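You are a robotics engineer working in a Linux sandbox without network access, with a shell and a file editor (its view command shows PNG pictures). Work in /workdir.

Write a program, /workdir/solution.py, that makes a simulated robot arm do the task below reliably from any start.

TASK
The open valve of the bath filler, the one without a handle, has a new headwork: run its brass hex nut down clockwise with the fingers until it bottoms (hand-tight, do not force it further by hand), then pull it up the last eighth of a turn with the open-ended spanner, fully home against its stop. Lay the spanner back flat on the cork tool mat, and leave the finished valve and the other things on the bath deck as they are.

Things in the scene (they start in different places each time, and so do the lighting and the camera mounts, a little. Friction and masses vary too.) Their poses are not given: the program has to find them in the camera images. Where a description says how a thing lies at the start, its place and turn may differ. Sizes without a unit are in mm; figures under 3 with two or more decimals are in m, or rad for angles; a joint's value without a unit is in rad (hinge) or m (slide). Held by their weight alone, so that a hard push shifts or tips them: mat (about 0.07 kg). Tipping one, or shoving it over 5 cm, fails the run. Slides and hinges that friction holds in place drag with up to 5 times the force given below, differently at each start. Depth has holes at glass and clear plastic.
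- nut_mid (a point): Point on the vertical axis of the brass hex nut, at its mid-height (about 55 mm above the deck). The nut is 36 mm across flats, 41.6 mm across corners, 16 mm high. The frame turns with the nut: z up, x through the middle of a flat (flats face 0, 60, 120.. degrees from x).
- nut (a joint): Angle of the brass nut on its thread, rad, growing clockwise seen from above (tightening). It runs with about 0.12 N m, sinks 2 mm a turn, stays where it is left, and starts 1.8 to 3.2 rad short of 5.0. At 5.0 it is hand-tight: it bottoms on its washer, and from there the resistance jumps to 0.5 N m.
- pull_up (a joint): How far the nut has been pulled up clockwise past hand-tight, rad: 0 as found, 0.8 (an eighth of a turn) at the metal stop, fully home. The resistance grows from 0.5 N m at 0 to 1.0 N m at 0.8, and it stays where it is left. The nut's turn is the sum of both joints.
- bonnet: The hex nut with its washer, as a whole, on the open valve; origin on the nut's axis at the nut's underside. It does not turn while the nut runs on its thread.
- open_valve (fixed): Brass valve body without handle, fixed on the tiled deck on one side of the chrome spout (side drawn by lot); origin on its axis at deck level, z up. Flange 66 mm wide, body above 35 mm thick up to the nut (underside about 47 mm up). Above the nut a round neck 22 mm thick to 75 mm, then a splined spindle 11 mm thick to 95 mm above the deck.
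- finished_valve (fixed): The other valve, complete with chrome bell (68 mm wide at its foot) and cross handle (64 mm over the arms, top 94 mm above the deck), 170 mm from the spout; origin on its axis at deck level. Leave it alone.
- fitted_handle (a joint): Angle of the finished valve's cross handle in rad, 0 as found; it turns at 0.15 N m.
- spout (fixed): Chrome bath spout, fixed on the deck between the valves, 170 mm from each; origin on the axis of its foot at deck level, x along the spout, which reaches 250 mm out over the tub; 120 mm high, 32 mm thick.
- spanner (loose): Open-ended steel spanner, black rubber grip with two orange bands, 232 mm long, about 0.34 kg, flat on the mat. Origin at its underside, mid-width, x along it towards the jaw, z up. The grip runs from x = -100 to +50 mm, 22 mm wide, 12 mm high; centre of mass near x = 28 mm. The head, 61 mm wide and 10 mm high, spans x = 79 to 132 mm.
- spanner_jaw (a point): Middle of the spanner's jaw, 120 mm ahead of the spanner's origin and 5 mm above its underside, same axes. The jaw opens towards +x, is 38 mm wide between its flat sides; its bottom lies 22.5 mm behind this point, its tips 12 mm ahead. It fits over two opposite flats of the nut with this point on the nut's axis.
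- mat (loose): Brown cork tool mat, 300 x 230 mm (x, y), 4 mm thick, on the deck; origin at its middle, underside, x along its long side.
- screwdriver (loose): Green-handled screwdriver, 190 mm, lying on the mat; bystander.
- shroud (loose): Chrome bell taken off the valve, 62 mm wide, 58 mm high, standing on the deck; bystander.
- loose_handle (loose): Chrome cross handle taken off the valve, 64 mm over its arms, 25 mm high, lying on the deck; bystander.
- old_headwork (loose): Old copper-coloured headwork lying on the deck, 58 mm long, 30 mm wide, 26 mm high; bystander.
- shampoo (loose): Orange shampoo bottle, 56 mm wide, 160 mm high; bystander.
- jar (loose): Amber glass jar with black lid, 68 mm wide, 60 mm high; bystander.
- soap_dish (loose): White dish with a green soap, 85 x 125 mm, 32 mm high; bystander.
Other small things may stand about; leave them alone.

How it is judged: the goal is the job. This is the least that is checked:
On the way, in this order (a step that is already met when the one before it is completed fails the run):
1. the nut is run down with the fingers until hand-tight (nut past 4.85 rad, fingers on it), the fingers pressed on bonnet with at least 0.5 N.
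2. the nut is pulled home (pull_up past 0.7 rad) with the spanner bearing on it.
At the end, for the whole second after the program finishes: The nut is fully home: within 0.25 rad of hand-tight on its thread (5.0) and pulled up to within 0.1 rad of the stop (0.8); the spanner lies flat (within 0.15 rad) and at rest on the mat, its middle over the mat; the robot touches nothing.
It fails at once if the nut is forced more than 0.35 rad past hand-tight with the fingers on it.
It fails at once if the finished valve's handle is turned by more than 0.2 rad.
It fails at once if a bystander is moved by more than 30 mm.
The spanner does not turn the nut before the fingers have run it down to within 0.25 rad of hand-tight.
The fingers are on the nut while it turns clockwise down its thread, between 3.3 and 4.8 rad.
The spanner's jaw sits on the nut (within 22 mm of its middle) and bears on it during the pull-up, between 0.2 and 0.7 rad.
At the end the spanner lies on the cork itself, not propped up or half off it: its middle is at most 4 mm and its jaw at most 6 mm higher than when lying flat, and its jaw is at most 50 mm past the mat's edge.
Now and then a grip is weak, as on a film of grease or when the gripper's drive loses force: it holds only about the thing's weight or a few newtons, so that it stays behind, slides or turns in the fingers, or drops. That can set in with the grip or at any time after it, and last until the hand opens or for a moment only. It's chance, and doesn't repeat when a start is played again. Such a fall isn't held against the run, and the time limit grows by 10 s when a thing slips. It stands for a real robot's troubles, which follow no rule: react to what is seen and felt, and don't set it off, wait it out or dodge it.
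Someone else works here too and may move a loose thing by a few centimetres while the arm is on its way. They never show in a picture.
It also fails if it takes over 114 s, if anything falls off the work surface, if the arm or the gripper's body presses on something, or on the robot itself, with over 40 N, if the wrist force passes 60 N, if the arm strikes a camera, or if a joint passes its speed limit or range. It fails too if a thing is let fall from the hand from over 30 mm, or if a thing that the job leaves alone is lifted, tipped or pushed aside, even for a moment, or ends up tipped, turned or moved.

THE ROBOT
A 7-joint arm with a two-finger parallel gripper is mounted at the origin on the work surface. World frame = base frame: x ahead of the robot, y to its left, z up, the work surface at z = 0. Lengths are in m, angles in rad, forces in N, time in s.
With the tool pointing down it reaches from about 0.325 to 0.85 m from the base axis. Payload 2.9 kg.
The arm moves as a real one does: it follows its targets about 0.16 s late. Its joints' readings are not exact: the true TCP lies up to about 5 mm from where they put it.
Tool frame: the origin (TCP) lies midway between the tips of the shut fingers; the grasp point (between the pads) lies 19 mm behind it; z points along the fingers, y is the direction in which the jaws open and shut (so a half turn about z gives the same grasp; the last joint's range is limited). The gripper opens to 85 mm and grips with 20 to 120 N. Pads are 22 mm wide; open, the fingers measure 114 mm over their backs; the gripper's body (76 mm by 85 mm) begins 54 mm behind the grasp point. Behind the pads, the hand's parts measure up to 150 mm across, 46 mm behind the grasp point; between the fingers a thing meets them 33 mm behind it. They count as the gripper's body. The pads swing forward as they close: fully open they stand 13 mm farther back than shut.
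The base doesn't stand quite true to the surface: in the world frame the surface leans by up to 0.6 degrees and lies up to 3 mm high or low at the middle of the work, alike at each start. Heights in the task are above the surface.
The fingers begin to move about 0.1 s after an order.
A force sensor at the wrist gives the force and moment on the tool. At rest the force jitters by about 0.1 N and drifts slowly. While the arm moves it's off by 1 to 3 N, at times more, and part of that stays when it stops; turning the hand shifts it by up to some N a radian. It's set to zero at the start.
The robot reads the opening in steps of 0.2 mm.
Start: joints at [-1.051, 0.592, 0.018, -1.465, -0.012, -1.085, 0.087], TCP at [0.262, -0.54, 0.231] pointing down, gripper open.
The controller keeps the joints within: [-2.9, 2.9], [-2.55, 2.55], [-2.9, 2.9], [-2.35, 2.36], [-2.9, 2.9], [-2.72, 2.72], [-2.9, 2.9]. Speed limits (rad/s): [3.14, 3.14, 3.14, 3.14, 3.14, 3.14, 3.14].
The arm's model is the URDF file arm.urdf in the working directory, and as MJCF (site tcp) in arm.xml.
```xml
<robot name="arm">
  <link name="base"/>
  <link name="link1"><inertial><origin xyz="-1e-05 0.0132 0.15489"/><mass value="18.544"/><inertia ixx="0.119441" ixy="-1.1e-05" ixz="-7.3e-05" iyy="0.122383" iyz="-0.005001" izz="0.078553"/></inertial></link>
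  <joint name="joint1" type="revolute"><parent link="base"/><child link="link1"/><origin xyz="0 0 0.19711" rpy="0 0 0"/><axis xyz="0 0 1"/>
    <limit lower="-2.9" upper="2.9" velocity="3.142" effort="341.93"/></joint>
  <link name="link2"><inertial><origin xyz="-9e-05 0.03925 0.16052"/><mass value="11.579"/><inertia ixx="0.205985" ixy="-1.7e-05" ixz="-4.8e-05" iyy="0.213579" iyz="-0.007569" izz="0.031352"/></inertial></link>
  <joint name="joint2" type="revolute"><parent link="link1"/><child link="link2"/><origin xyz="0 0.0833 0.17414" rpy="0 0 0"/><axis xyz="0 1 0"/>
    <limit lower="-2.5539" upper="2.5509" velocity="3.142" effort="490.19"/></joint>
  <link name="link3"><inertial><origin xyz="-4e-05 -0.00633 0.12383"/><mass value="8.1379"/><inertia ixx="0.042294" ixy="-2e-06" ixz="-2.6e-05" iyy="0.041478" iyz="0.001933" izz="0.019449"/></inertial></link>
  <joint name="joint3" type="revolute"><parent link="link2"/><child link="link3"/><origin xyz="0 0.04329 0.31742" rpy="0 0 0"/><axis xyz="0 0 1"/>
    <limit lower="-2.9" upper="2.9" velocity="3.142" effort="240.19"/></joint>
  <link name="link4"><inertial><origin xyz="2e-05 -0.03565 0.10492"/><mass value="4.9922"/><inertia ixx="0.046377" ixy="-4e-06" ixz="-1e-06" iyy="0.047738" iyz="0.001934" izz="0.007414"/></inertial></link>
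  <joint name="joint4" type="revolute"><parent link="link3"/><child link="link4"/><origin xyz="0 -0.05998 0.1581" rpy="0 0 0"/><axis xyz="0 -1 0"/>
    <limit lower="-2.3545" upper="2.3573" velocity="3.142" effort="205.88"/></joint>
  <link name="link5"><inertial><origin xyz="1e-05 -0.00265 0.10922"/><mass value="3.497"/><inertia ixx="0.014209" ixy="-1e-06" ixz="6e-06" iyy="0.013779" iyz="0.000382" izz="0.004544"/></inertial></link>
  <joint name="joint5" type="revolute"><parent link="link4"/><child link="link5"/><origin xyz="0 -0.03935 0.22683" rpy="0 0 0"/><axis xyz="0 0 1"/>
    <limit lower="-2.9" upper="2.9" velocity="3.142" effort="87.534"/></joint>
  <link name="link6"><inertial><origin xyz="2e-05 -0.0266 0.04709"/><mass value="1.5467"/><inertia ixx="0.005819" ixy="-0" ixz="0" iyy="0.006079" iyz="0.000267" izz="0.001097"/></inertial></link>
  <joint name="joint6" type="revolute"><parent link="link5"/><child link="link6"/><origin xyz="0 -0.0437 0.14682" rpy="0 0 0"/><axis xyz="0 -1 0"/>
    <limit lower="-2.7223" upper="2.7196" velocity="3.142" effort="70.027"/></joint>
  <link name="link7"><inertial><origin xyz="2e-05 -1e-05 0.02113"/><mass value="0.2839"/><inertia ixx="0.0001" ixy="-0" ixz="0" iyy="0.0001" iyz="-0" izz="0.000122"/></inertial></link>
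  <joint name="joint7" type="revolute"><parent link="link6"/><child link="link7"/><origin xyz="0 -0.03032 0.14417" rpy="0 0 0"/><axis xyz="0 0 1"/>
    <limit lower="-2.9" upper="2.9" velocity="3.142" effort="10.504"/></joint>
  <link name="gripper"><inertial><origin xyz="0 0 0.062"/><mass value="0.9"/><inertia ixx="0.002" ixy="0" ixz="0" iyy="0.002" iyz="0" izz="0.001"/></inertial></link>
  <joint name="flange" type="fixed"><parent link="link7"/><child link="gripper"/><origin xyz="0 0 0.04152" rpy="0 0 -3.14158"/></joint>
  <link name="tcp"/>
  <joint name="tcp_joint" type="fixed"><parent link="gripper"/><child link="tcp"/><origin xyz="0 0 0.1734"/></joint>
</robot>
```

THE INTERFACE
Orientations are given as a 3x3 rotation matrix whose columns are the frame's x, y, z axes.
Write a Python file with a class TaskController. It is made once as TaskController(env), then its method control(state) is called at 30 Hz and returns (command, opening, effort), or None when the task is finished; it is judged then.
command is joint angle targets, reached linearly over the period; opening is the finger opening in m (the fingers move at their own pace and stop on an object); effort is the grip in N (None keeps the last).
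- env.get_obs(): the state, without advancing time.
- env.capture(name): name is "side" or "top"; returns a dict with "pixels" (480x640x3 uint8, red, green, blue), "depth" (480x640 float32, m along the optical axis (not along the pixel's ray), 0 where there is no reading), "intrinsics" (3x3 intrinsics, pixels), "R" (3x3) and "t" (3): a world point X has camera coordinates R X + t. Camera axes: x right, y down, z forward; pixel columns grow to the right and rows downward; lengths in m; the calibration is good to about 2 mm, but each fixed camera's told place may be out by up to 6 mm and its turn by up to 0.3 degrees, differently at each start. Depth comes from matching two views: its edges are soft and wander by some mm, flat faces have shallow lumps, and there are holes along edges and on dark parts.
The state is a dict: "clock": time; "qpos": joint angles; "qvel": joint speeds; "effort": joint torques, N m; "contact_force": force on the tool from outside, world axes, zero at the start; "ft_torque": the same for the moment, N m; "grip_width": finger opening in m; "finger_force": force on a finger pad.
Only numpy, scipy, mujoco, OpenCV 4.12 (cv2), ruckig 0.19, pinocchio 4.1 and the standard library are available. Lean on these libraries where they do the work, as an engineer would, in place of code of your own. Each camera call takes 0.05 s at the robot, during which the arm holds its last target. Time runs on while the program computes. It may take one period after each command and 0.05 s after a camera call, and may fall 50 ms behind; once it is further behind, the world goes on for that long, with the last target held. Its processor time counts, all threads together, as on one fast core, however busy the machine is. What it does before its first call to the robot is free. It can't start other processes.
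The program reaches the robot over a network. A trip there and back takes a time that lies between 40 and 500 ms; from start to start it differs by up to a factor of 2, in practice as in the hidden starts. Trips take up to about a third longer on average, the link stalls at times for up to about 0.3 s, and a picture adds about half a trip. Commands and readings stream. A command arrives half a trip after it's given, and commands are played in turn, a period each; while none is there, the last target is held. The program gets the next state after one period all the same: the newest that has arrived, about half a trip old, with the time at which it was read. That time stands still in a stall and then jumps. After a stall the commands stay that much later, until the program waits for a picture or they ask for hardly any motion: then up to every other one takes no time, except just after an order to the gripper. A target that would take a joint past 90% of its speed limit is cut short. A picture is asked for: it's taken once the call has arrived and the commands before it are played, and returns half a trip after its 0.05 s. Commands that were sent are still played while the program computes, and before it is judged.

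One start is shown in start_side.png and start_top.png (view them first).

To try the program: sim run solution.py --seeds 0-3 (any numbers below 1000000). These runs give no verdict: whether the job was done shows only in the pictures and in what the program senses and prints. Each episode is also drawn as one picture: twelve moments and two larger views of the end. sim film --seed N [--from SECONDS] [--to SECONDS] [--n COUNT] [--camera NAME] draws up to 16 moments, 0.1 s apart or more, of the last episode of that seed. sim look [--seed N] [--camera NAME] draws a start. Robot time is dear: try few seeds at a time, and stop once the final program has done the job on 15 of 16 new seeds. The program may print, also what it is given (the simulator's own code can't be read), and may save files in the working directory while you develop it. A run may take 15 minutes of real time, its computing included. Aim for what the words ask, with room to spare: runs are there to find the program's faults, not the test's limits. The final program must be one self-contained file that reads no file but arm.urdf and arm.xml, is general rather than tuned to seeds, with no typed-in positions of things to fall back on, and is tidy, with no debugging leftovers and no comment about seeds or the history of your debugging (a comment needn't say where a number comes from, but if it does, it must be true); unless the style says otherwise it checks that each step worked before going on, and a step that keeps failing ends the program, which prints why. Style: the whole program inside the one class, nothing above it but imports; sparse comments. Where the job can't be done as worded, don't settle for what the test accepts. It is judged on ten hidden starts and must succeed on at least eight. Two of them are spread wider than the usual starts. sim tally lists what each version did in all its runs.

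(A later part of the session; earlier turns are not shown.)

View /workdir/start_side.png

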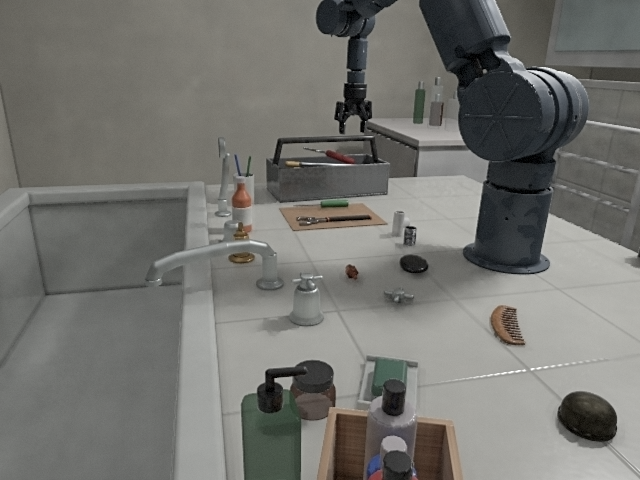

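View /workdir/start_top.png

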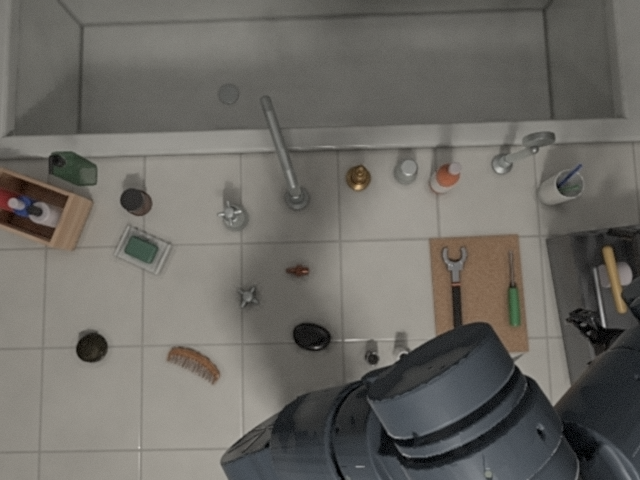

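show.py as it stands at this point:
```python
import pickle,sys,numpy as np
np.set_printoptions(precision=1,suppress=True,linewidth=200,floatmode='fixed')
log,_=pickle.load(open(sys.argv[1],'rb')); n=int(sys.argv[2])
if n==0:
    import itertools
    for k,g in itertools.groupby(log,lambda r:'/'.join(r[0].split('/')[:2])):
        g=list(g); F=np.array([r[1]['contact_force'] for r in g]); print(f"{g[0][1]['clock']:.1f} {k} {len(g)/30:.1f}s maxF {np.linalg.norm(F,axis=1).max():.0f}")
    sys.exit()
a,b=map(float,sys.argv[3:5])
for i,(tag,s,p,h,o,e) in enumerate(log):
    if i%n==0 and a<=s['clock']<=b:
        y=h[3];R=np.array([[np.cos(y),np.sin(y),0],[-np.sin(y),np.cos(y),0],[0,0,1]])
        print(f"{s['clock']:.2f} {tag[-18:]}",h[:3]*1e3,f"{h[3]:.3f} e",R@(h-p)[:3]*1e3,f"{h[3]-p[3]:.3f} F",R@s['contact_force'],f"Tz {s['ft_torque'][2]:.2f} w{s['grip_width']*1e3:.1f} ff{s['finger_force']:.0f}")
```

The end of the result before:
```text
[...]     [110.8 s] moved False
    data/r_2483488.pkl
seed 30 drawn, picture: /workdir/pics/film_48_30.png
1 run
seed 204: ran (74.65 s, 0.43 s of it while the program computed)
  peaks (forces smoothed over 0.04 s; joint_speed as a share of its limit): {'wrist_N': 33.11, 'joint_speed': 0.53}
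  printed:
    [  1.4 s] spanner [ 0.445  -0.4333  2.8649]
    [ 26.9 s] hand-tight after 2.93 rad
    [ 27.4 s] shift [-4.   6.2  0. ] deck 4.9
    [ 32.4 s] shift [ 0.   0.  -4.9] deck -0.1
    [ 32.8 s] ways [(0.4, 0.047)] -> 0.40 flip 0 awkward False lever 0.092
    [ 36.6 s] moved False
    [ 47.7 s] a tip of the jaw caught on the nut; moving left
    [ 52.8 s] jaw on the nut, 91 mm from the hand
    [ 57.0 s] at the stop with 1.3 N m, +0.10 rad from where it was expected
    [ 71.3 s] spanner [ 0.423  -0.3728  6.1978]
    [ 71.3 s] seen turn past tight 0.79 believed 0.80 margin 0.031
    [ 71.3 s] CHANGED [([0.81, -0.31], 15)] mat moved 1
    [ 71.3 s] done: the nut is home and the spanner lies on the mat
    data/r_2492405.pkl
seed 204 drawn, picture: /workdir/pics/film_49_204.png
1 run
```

```bash
cd /workdir && python3 show.py data/r_2483488.pkl 6 42 56; echo; python3 show.py data/r_2483488.pkl 6 80 96
```

View /workdir/pics/film_48_30.png

```text
42.08 to_nut/travel/move [444.7 236.9 136.7] -0.402 e [ 3.0  4.2 83.3] -0.001 F [ 0.3  0.2 -2.1] Tz -0.01 w20.2 ff49
42.28 _nut/travel/settle [442.4 236.2  96.2] -0.405 e [ 1.1  2.6 42.8] -0.005 F [ 0.8  0.0 -3.4] Tz -0.00 w20.2 ff49
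42.48 _nut/travel/settle [440.3 235.6  62.1] -0.408 e [-0.5  1.3  8.7] -0.008 F [ 0.3 -0.4 -5.6] Tz 0.01 w20.2 ff49
42.66 slide_on/creep [440.9 234.8  55.2] -0.404 e [-0.6  0.7  1.8] -0.004 F [-0.4 -0.6 -3.7] Tz 0.00 w20.2 ff49
42.88 slide_on/creep [441.4 234.7  55.2] -0.402 e [-2.6  0.9  1.8] -0.002 F [-0.1 -0.7 -3.6] Tz 0.00 w20.2 ff49
43.09 slide_on/creep [440.5 234.3  53.7] -0.401 e [-5.9  0.1  0.2] -0.001 F [ 0.1 -0.7 -3.8] Tz -0.00 w20.2 ff49
43.28 slide_on/creep [439.9 233.8  52.3] -0.398 e [-8.9 -0.5 -1.1] 0.003 F [ 0.0 -0.9 -3.2] Tz 0.01 w20.2 ff49
43.45 slide_on/creep [442.5 234.0  52.3] -0.396 e [-8.7  0.7 -1.1] 0.005 F [ 0.6 -0.5 -3.3] Tz 0.01 w20.2 ff49
43.69 slide_on/creep [447.3 231.9  53.1] -0.400 e [-6.1  0.6 -0.3] 0.001 F [-0.4 -0.8 -3.8] Tz 0.01 w20.2 ff49
43.89 slide_on/creep [449.7 230.6  53.3] -0.400 e [-6.0  0.3 -0.1] 0.000 F [-0.1 -0.4 -3.8] Tz 0.01 w20.2 ff49
44.08 slide_on/creep [451.8 229.5  53.3] -0.401 e [-6.2  0.1 -0.1] 0.000 F [ 0.0 -0.5 -3.9] Tz 0.01 w20.2 ff49
44.29 slide_on/creep [454.4 228.4  53.4] -0.400 e [-6.0  0.1 -0.1] 0.000 F [-0.0 -0.5 -3.6] Tz 0.01 w20.2 ff49
44.49 slide_on/creep [456.8 227.3  53.4] -0.400 e [-6.0  0.1 -0.0] 0.000 F [-0.1 -0.3 -3.5] Tz 0.00 w20.2 ff49
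44.68 slide_on/creep [459.0 226.4  53.4] -0.400 e [-6.1  0.1 -0.0] 0.000 F [-0.2 -0.7 -3.6] Tz 0.01 w20.2 ff49
44.88 slide_on/creep [461.1 225.3  53.3] -0.401 e [-6.4 -0.1 -0.1] -0.000 F [-1.3 -0.9 -3.6] Tz -0.05 w20.2 ff49
45.08 slide_on/wait [462.3 223.8  53.0] -0.402 e [-6.9 -1.0 -0.4] -0.001 F [-5.5 -2.0 -3.4] Tz -0.25 w20.2 ff49
45.27 slide_on/wait [463.6 222.8  52.7] -0.402 e [-5.3 -1.4 -0.7] -0.002 F [-8.2 -2.6 -3.1] Tz -0.33 w20.2 ff49
45.46 slide_on/move [465.6 221.5  52.7] -0.403 e [-0.2 -1.5 -0.8] -0.003 F [-7.9 -3.6 -2.9] Tz -0.44 w20.2 ff49
45.68 slide_on/move [468.2 220.7  53.1] -0.404 e [12.4 -0.2 -0.3] -0.004 F [-0.4 -5.6 -3.7] Tz -0.54 w20.2 ff49
45.88 slide_on/move [468.2 220.7  53.1] -0.404 e [20.5  0.9 -0.3] -0.004 F [-0.1 -5.8 -3.7] Tz -0.55 w20.2 ff49
46.08 slide_on/settle [458.8 222.2  49.8] -0.403 e [11.4 -1.4 -3.7] -0.003 F [-0.1  0.1 -4.1] Tz 0.01 w20.2 ff49
46.29 slide_on/settle [449.8 226.9  52.1] -0.400 e [ 1.3 -0.6 -1.3] 0.001 F [-0.4 -0.2 -3.3] Tz 0.01 w20.2 ff49
46.48 slide_on/creep [449.3 228.2  53.6] -0.400 e [-1.9  0.4  0.2] 0.001 F [ 0.1 -0.6 -3.5] Tz -0.02 w20.2 ff49
46.68 slide_on/creep [448.9 228.0  53.3] -0.400 e [-4.7  0.1 -0.1] 0.000 F [ 0.0 -0.7 -3.7] Tz 0.00 w20.2 ff49
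46.89 slide_on/creep [448.9 228.0  53.3] -0.400 e [-7.3  0.1 -0.1] 0.000 F [ 0.1 -0.5 -3.7] Tz 0.00 w20.2 ff49
47.08 slide_on/creep [449.4 228.0  53.4] -0.395 e [-9.5  0.3  0.0] 0.005 F [-1.3 -1.1 -3.7] Tz 0.01 w20.2 ff49
47.12 slide_on/creep [451.1 228.1  53.8] -0.396 e [-9.7  1.0  0.4] 0.005 F [-0.1 -0.3 -4.0] Tz 0.00 w20.2 ff49
47.49 slide_on/creep [458.3 225.9  55.6] -0.400 e [-4.8  1.7  2.2] 0.000 F [ 0.2 -0.1 -3.7] Tz 0.00 w20.2 ff49
47.68 slide_on/creep [458.5 224.3  53.7] -0.400 e [-6.6  0.4  0.3] 0.000 F [ 0.1 -0.6 -3.7] Tz 0.00 w20.2 ff49
47.89 slide_on/creep [460.4 223.2  53.4] -0.400 e [-7.0  0.2 -0.0] 0.000 F [-0.0 -0.6 -3.5] Tz 0.00 w20.2 ff49
48.07 slide_on/creep [462.5 222.4  53.4] -0.400 e [-7.4  0.1  0.0] 0.000 F [-0.2 -0.2 -3.6] Tz 0.03 w20.2 ff49
48.28 slide_on/creep [464.4 220.9  53.2] -0.401 e [-7.7 -0.5 -0.2] -0.001 F [-1.9 -1.4 -3.8] Tz -0.13 w20.2 ff49
48.48 slide_on/creep [467.6 219.1  53.5] -0.402 e [-6.6 -0.9  0.1] -0.001 F [-0.1 -2.2 -3.4] Tz -0.16 w20.2 ff49
48.69 slide_on/creep [470.1 218.0  53.6] -0.402 e [-6.5 -0.9  0.1] -0.001 F [-0.7 -2.8 -3.9] Tz -0.18 w20.2 ff49
48.88 slide_on/creep [471.6 217.2  53.3] -0.401 e [-6.8 -1.1 -0.1] -0.000 F [-4.0 -2.3 -3.6] Tz -0.13 w20.2 ff49
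49.08 slide_on/move [473.5 216.2  53.2] -0.400 e [-0.5 -1.2 -0.2] 0.001 F [-6.1 -2.3 -3.5] Tz -0.05 w20.2 ff49
49.28 pull [476.4 215.3  53.3] -0.400 e [ 5.4 -1.1 -0.1] 0.002 F [-4.2 -2.0 -3.8] Tz -0.05 w20.2 ff49
49.49 pull [478.2 214.9  53.5] -0.401 e [ 8.1 -4.6  0.1] 0.037 F [-1.5 -2.8 -3.8] Tz -0.09 w20.2 ff49
49.67 pull [475.6 215.1  52.8] -0.405 e [  6.1 -12.7  -0.6] 0.102 F [ 0.4  1.3 -3.1] Tz 0.18 w20.2 ff49
49.88 pull [471.7 218.5  52.0] -0.430 e [  0.8 -18.7  -1.4] 0.147 F [ 0.1  1.6 -3.5] Tz 0.23 w20.2 ff49
50.08 pull [471.3 224.7  52.6] -0.488 e [ -2.9 -21.1  -0.8] 0.159 F [-1.5  1.4 -4.8] Tz 0.26 w20.0 ff49
50.28 pull [477.3 232.3  55.4] -0.561 e [ -1.7 -19.0   2.0] 0.156 F [-1.1 -2.8 -4.8] Tz -0.11 w20.0 ff49
50.49 pull [481.5 238.7  55.0] -0.634 e [ -2.0 -18.8   1.6] 0.153 F [-2.5 -2.7 -4.5] Tz -0.11 w20.0 ff49
50.69 pull [486.0 244.2  54.7] -0.703 e [ -2.2 -19.2   1.3] 0.154 F [-4.7 -4.1 -4.2] Tz -0.08 w20.2 ff49
50.88 pull [489.8 249.3  54.4] -0.766 e [ -3.2 -20.2   1.0] 0.161 F [-8.5 -4.5 -3.5] Tz -0.05 w20.2 ff49
51.08 pull [495.7 255.6  54.3] -0.840 e [ -4.0 -19.1   0.8] 0.157 F [-12.8  -1.1  -3.5] Tz -0.22 w20.0 ff49
51.29 pull [502.0 260.9  54.4] -0.911 e [ -4.4 -18.1   0.9] 0.155 F [-14.5  -2.7  -3.1] Tz -0.19 w20.0 ff49
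51.48 slide_off/move [508.0 265.1  54.3] -0.978 e [ -3.9 -12.3   0.9] 0.103 F [-16.4  -3.2  -3.2] Tz -0.18 w20.0 ff49
51.68 slide_off/move [515.0 268.7  54.4] -1.047 e [-3.5  2.6  1.0] -0.035 F [-9.2 -0.8 -4.4] Tz -0.32 w20.0 ff49
51.88 slide_off/move [518.4 269.0  54.2] -1.077 e [-3.4 13.6  0.8] -0.140 F [-3.9 -2.3 -4.1] Tz -0.35 w20.0 ff49
52.09 slide_off/move [515.6 267.4  53.3] -1.028 e [-3.6 18.4 -0.1] -0.164 F [-5.9 -4.9 -2.4] Tz -0.75 w20.0 ff50
52.28 slide_off/move [507.0 261.9  49.6] -0.952 e [-2.8 16.5 -3.8] -0.163 F [-4.5 -0.9  0.2] Tz -0.23 w20.0 ff50
52.48 slide_off/move [500.8 257.5  50.3] -0.877 e [-1.6 16.9 -3.1] -0.161 F [-0.6 -0.9 -0.4] Tz -0.23 w20.0 ff50
52.68 slide_off/move [494.4 252.9  50.4] -0.802 e [-1.1 12.0 -3.0] -0.112 F [-0.3 -0.9 -0.9] Tz -0.21 w20.0 ff50
52.88 slide_off/settle [488.6 248.4  50.5] -0.732 e [-1.6  4.8 -2.9] -0.042 F [ 0.1 -0.6 -1.5] Tz -0.15 w20.0 ff50
53.06 slide_off/move [485.3 245.7  51.2] -0.693 e [ 0.3  0.5 -2.2] -0.003 F [-3.8  0.2 -2.5] Tz -0.08 w20.0 ff49
53.29 slide_off/move [485.0 244.8  52.5] -0.687 e [ 8.7 -0.6 -0.9] 0.003 F [-8.5  0.6 -3.2] Tz -0.04 w20.0 ff49
53.48 slide_off/move [484.6 244.5  52.3] -0.686 e [16.7 -1.3 -1.1] 0.004 F [-7.4  1.5 -3.1] Tz 0.08 w20.0 ff49
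53.67 slide_off/move [483.7 245.6  53.0] -0.693 e [23.3 -0.9 -0.4] -0.002 F [ 1.6  2.3 -3.9] Tz 0.24 w20.0 ff50
53.88 slide_off/move [474.8 252.3  53.2] -0.692 e [20.2 -1.3 -0.2] -0.002 F [ 0.0  0.1 -4.1] Tz 0.00 w20.0 ff49
54.08 slide_off/move [468.6 258.7  53.6] -0.690 e [19.1 -0.1  0.2] -0.000 F [ 0.5 -0.2 -3.5] Tz -0.01 w20.0 ff49
54.29 slide_off/settle [461.3 265.3  53.4] -0.689 e [11.8  0.5  0.0] 0.001 F [-0.1 -0.2 -3.7] Tz -0.01 w20.0 ff49
54.88 y_back/travel/move [452.1 272.5  53.5] -0.689 e [ 0.1  0.2 -3.1] 0.001 F [ 0.2  0.1 -3.6] Tz 0.01 w20.0 ff49
55.07 y_back/travel/move [451.7 272.7  53.4] -0.691 e [ -0.3   0.1 -39.2] -0.001 F [-0.0 -0.2 -3.6] Tz 0.00 w20.0 ff49
55.27 y_back/travel/move [453.0 273.7  56.9] -0.691 e [  0.1   1.7 -82.7] -0.001 F [ 0.0  0.4 -5.5] Tz -0.00 w20.0 ff49
55.47 y_back/travel/move [447.6 269.5  86.9] -0.694 e [ -1.4  -5.0 -64.3] -0.004 F [ 0.2 -1.6 -3.1] Tz 0.01 w20.0 ff49
55.63 y_back/travel/move [449.3 270.6 122.0] -0.694 e [ -6.8  -1.6 -29.1] -0.011 F [ 0.3  0.1 -3.3] Tz 0.01 w20.0 ff49
55.83 y_back/travel/move [451.2 271.9 149.6] -0.693 e [-50.8  14.5  -1.6] -0.063 F [ 0.4 -0.0 -2.4] Tz 0.00 w20.0 ff49

80.17 slide_on/creep [433.5 182.6  53.2] 0.017 e [-5.6  3.2 -0.5] 0.005 F [ 0.5  0.3 -3.5] Tz 0.03 w20.0 ff49
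80.37 slide_on/creep [435.7 180.7  53.5] 0.014 e [-6.0  1.3 -0.3] 0.002 F [-0.3 -0.6 -4.1] Tz 0.02 w20.0 ff49
80.53 slide_on/creep [438.1 180.0  53.6] 0.013 e [-6.2  0.5 -0.1] 0.001 F [-0.1 -0.6 -3.8] Tz 0.00 w20.0 ff49
80.77 slide_on/creep [441.3 179.7  53.7] 0.013 e [-5.6  0.1 -0.1] 0.001 F [-0.1 -0.7 -3.8] Tz 0.02 w20.0 ff49
80.94 slide_on/creep [443.6 179.7  53.7] 0.013 e [-5.9  0.1 -0.1] 0.001 F [-0.3 -0.7 -3.8] Tz 0.02 w20.0 ff49
81.16 slide_on/creep [446.4 179.7  53.7] 0.013 e [-5.7  0.1 -0.0] 0.001 F [-0.2 -0.5 -3.3] Tz 0.04 w20.0 ff49
81.37 slide_on/creep [449.1 179.7  53.7] 0.013 e [-5.6  0.1 -0.0] 0.001 F [-0.4 -0.7 -3.4] Tz 0.02 w20.0 ff49
81.56 slide_on/creep [451.6 179.7  53.7] 0.013 e [-5.7  0.1 -0.0] 0.001 F [-0.4 -0.6 -3.6] Tz 0.02 w20.0 ff49
81.72 slide_on/creep [452.8 179.2  53.5] 0.012 e [-7.1 -0.5 -0.3] 0.000 F [-2.9 -1.5 -3.5] Tz -0.11 w20.0 ff49
81.96 slide_on/wait [456.9 179.2  53.7] 0.011 e [-3.5 -0.6 -0.0] -0.001 F [ 0.6 -3.6 -3.4] Tz -0.31 w20.0 ff49
82.15 slide_on/move [459.3 179.2  53.8] 0.012 e [-0.7 -0.5  0.0] -0.000 F [-0.8 -4.3 -3.6] Tz -0.36 w20.0 ff49
82.37 slide_on/move [460.4 179.3  53.7] 0.012 e [ 9.4  0.4 -0.0] 0.000 F [-1.0 -4.7 -3.8] Tz -0.37 w20.0 ff49
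82.55 slide_on/move [460.4 179.3  53.7] 0.012 e [19.2  1.4 -0.0] 0.000 F [-1.0 -4.8 -3.3] Tz -0.39 w20.0 ff49
82.76 slide_on/settle [453.1 176.5  51.1] 0.013 e [13.6 -1.1 -2.6] 0.001 F [-0.3 -0.2 -3.7] Tz 0.00 w20.0 ff49
82.97 slide_on/settle [442.2 176.0  52.0] 0.011 e [ 2.8 -1.5 -1.8] -0.001 F [-0.6 -1.1 -3.8] Tz 0.00 w20.0 ff49
83.17 slide_on/creep [439.9 177.6  54.0] 0.012 e [-1.3  0.2  0.3] -0.000 F [-0.3 -0.7 -3.6] Tz 0.00 w20.0 ff49
83.37 slide_on/creep [439.5 177.8  53.8] 0.012 e [-3.8  0.3  0.0] -0.000 F [-0.3 -0.9 -3.6] Tz 0.01 w20.0 ff49
83.54 slide_on/creep [439.5 177.8  53.8] 0.012 e [-6.4  0.3  0.0] -0.000 F [-0.3 -0.8 -3.7] Tz 0.03 w20.0 ff49
83.75 slide_on/creep [439.5 177.8  53.8] 0.011 e [-9.0  0.3  0.1] -0.000 F [-0.7 -1.1 -3.9] Tz 0.01 w20.0 ff49
83.96 slide_on/creep [446.8 181.6  56.0] 0.016 e [-4.3  4.0  2.3] 0.004 F [ 0.4 -0.5 -3.6] Tz 0.01 w20.0 ff49
84.17 slide_on/creep [448.3 179.6  55.2] 0.014 e [-5.3  2.0  1.4] 0.002 F [-0.1 -0.7 -3.5] Tz 0.02 w20.0 ff49
84.36 slide_on/creep [450.3 178.2  53.8] 0.012 e [-6.0  0.6  0.0] 0.000 F [-0.3 -0.8 -3.7] Tz 0.01 w20.0 ff49
84.53 slide_on/creep [452.5 177.9  53.7] 0.012 e [-6.4  0.3 -0.0] -0.000 F [-0.4 -0.7 -3.9] Tz 0.03 w20.0 ff49
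84.75 slide_on/creep [455.3 177.8  53.7] 0.012 e [-6.2  0.2 -0.1] -0.000 F [-0.5 -0.7 -3.6] Tz -0.01 w20.0 ff49
84.97 slide_on/creep [458.1 177.8  53.7] 0.012 e [-6.0  0.2 -0.1] 0.000 F [-0.4 -1.1 -3.4] Tz -0.03 w20.0 ff49
85.16 slide_on/creep [460.6 177.9  53.7] 0.012 e [-6.1  0.2 -0.1] 0.000 F [-0.1 -1.2 -3.7] Tz -0.03 w20.0 ff49
85.37 slide_on/creep [463.4 177.9  53.7] 0.012 e [-5.9  0.2 -0.1] 0.000 F [-0.2 -1.3 -3.7] Tz -0.03 w20.0 ff49
85.57 slide_on/creep [466.0 177.9  53.7] 0.012 e [-5.0  0.1 -0.1] 0.000 F [-0.3 -1.0 -3.9] Tz -0.03 w20.0 ff49
85.77 slide_on/creep [468.6 177.9  53.7] 0.012 e [-3.8  0.1 -0.1] 0.001 F [-0.2 -1.4 -3.7] Tz -0.04 w20.0 ff49
85.95 slide_on/creep [470.5 177.9  53.6] 0.012 e [-3.3  0.1 -0.1] 0.001 F [-0.5 -1.3 -3.6] Tz -0.02 w20.0 ff49
86.17 slide_on/creep [472.0 178.0  53.7] 0.013 e [-3.2  0.1 -0.0] 0.001 F [-0.4 -1.4 -3.6] Tz -0.04 w20.0 ff49
86.37 slide_on/creep [473.4 178.0  53.7] 0.013 e [-3.2  0.1 -0.0] 0.001 F [-0.5 -1.3 -3.6] Tz -0.05 w20.0 ff49
86.57 slide_on/creep [474.9 178.0  53.7] 0.013 e [-3.1  0.1 -0.0] 0.001 F [-0.5 -1.6 -3.5] Tz -0.04 w20.0 ff49
86.76 slide_on/creep [476.2 178.0  53.7] 0.013 e [-3.2  0.1 -0.0] 0.001 F [-0.3 -1.2 -3.4] Tz -0.04 w20.0 ff49
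86.96 slide_on/creep [477.6 178.0  53.7] 0.013 e [-3.2  0.1 -0.0] 0.001 F [-0.8 -1.1 -3.7] Tz -0.03 w20.0 ff49
87.16 slide_on/creep [478.0 177.8  53.5] 0.013 e [-4.2 -0.1 -0.3] 0.001 F [-4.0 -0.7 -2.8] Tz 0.00 w20.0 ff49
87.37 slide_on/move [478.2 177.6  53.2] 0.014 e [-2.3 -0.4 -0.6] 0.002 F [-8.3 -0.3 -2.2] Tz 0.05 w20.0 ff49
87.56 slide_on/move [478.3 177.4  52.9] 0.013 e [ 1.9 -0.5 -0.9] 0.001 F [-10.9   0.3  -1.7] Tz 0.05 w20.0 ff49
87.76 pull [478.3 177.4  52.8] 0.013 e [ 1.0 -3.0 -1.0] 0.029 F [-11.5  -0.1  -1.6] Tz 0.06 w20.0 ff49
87.93 pull [478.0 176.9  52.6] 0.012 e [ 0.4 -9.5 -1.2] 0.095 F [-5.2 -0.1 -3.2] Tz 0.08 w20.0 ff49
88.16 pull [478.0 177.4  52.5] -0.017 e [  0.0 -15.5  -1.3] 0.136 F [-5.1  1.5 -3.7] Tz 0.37 w20.0 ff49
88.34 pull [477.5 182.4  52.8] -0.070 e [ -0.8 -17.0  -0.9] 0.153 F [ 0.4  2.8 -4.2] Tz 0.32 w20.0 ff49
88.57 pull [477.0 189.1  53.4] -0.144 e [ -1.9 -15.9  -0.4] 0.138 F [-2.2  3.1 -4.6] Tz 0.41 w20.0 ff49
88.76 pull [479.5 194.5  54.5] -0.196 e [ -0.4 -16.0   0.8] 0.147 F [-3.1 -0.5 -4.6] Tz 0.15 w20.0 ff49
88.92 pull [480.5 198.5  54.0] -0.240 e [  0.0 -14.3   0.2] 0.128 F [-2.2 -1.6 -4.3] Tz 0.02 w20.0 ff49
89.12 pull [482.1 204.2  53.7] -0.304 e [  0.7 -10.3  -0.0] 0.084 F [-2.0 -2.2 -4.0] Tz -0.02 w20.0 ff49
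89.37 pull [483.9 209.4  53.7] -0.360 e [ 1.1 -5.7 -0.0] 0.038 F [-0.3 -4.2 -4.1] Tz -0.19 w20.0 ff49
89.55 pull [484.4 211.0  53.9] -0.375 e [ 1.1 -5.7  0.1] 0.043 F [ 1.3 -5.5 -4.6] Tz -0.31 w20.0 ff49
89.77 pull [485.1 212.7  53.9] -0.393 e [ 1.1 -5.6  0.2] 0.045 F [ 2.4 -6.2 -4.4] Tz -0.35 w20.0 ff49
89.97 pull [485.7 214.2  53.9] -0.412 e [ 1.1 -5.7  0.2] 0.046 F [ 2.4 -5.7 -4.1] Tz -0.34 w20.0 ff49
90.17 pull [486.3 215.8  53.9] -0.432 e [ 1.1 -5.7  0.1] 0.046 F [ 2.7 -5.8 -4.0] Tz -0.35 w20.0 ff49
90.36 pull [487.0 217.3  53.9] -0.451 e [ 1.1 -5.8  0.1] 0.047 F [ 2.1 -5.7 -4.1] Tz -0.33 w20.0 ff49
90.57 pull [487.8 218.9  53.9] -0.471 e [ 1.1 -5.7  0.1] 0.047 F [ 2.7 -5.6 -4.1] Tz -0.32 w20.0 ff49
90.77 pull [488.5 220.4  53.9] -0.491 e [ 1.1 -5.7  0.1] 0.047 F [ 2.6 -5.8 -4.0] Tz -0.33 w20.0 ff49
90.95 pull [489.2 221.8  53.8] -0.509 e [ 1.0 -5.9  0.1] 0.049 F [ 2.7 -5.9 -4.1] Tz -0.28 w20.0 ff49
91.16 slide_off/move [489.8 223.2  53.7] -0.529 e [ 0.5 -1.9 -0.0] 0.002 F [ 2.3 -6.3 -4.2] Tz -0.22 w20.0 ff49
91.37 slide_off/move [490.4 224.5  53.6] -0.549 e [-1.0  6.0 -0.1] -0.089 F [ 2.1 -6.6 -4.0] Tz -0.14 w20.0 ff49
91.55 slide_off/move [490.5 224.8  53.6] -0.551 e [-2.3 12.9 -0.2] -0.161 F [ 1.8 -7.2 -3.7] Tz -0.22 w20.0 ff49
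91.75 slide_off/move [489.0 223.2  53.1] -0.497 e [-2.9 17.3 -0.7] -0.178 F [  3.4 -12.0  -2.8] Tz -0.90 w20.0 ff50
91.95 slide_off/move [483.0 217.3  50.3] -0.420 e [-4.9 16.2 -3.4] -0.173 F [-0.6 -5.9 -2.5] Tz -0.44 w20.0 ff50
92.14 slide_off/move [480.8 211.8  49.2] -0.352 e [-3.7 17.0 -4.6] -0.175 F [-0.5 -4.6 -3.7] Tz -0.46 w20.0 ff50
92.37 slide_off/move [478.0 204.8  49.4] -0.273 e [-2.8 11.5 -4.3] -0.115 F [-1.3 -5.5 -3.6] Tz -0.54 w20.0 ff50
92.54 slide_off/settle [476.0 199.5  49.5] -0.212 e [-3.0  6.1 -4.3] -0.054 F [-0.6 -5.8 -3.6] Tz -0.60 w20.0 ff50
92.77 slide_off/settle [475.0 195.5  49.8] -0.167 e [-3.0  2.0 -3.9] -0.008 F [ 0.8 -6.0 -4.2] Tz -0.62 w20.0 ff50
92.94 slide_off/settle [474.9 195.1  49.8] -0.161 e [-3.0  1.7 -4.0] -0.003 F [ 0.7 -6.4 -3.9] Tz -0.64 w20.0 ff50
93.16 slide_off/settle [474.9 195.1  49.8] -0.161 e [-3.0  1.7 -4.0] -0.003 F [ 1.0 -6.5 -4.0] Tz -0.65 w20.0 ff50
93.33 slide_off/settle [474.9 195.1  49.8] -0.161 e [-3.0  1.7 -4.0] -0.003 F [ 1.0 -6.4 -3.9] Tz -0.65 w20.0 ff50
93.57 slide_off/move [474.9 195.1  49.8] -0.161 e [ 2.2  1.5 -4.0] -0.003 F [ 1.1 -6.4 -4.0] Tz -0.65 w20.0 ff50
93.76 slide_off/move [474.9 195.1  49.8] -0.161 e [10.3  1.3 -4.0] -0.003 F [ 1.1 -6.6 -4.1] Tz -0.64 w20.0 ff50
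93.97 slide_off/move [472.9 194.4  49.9] -0.160 e [16.3  0.2 -3.9] -0.002 F [ 3.2 -3.2 -4.6] Tz -0.37 w20.0 ff49
94.17 slide_off/move [464.9 194.7  51.3] -0.159 e [16.4 -0.7 -2.4] -0.001 F [ 0.3 -0.8 -3.5] Tz -0.01 w20.0 ff49
94.36 slide_off/move [457.8 196.4  53.8] -0.160 e [17.1  0.0  0.0] -0.002 F [ 0.3 -0.6 -3.7] Tz 0.01 w20.0 ff49
94.54 slide_off/move [450.3 197.4  53.9] -0.160 e [16.9  0.1  0.1] -0.002 F [ 0.0  0.0 -4.0] Tz -0.01 w20.0 ff49
94.77 slide_off/settle [441.3 198.7  53.9] -0.161 e [ 8.2 -0.1  0.1] -0.003 F [-0.0 -0.6 -3.6] Tz 0.02 w20.0 ff49
95.35 y_back/travel/move [433.5 199.4  54.0] -0.159 e [  0.4  -0.5 -10.3] -0.001 F [ 0.4 -0.6 -3.3] Tz 0.00 w20.0 ff49
95.54 y_back/travel/move [433.5 199.4  54.0] -0.159 e [  0.4  -0.6 -54.3] -0.001 F [ 0.2 -0.5 -3.6] Tz 0.01 w20.0 ff49
95.75 y_back/travel/move [433.4 200.4  62.4] -0.158 e [  0.1   0.4 -76.6] 0.000 F [ 1.2  1.1 -5.3] Tz 0.00 w20.0 ff49
95.93 y_back/travel/move [430.1 197.0  98.9] -0.156 e [ -2.8  -3.2 -41.7] 0.002 F [ 0.4 -0.7 -3.6] Tz 0.02 w20.0 ff49
```

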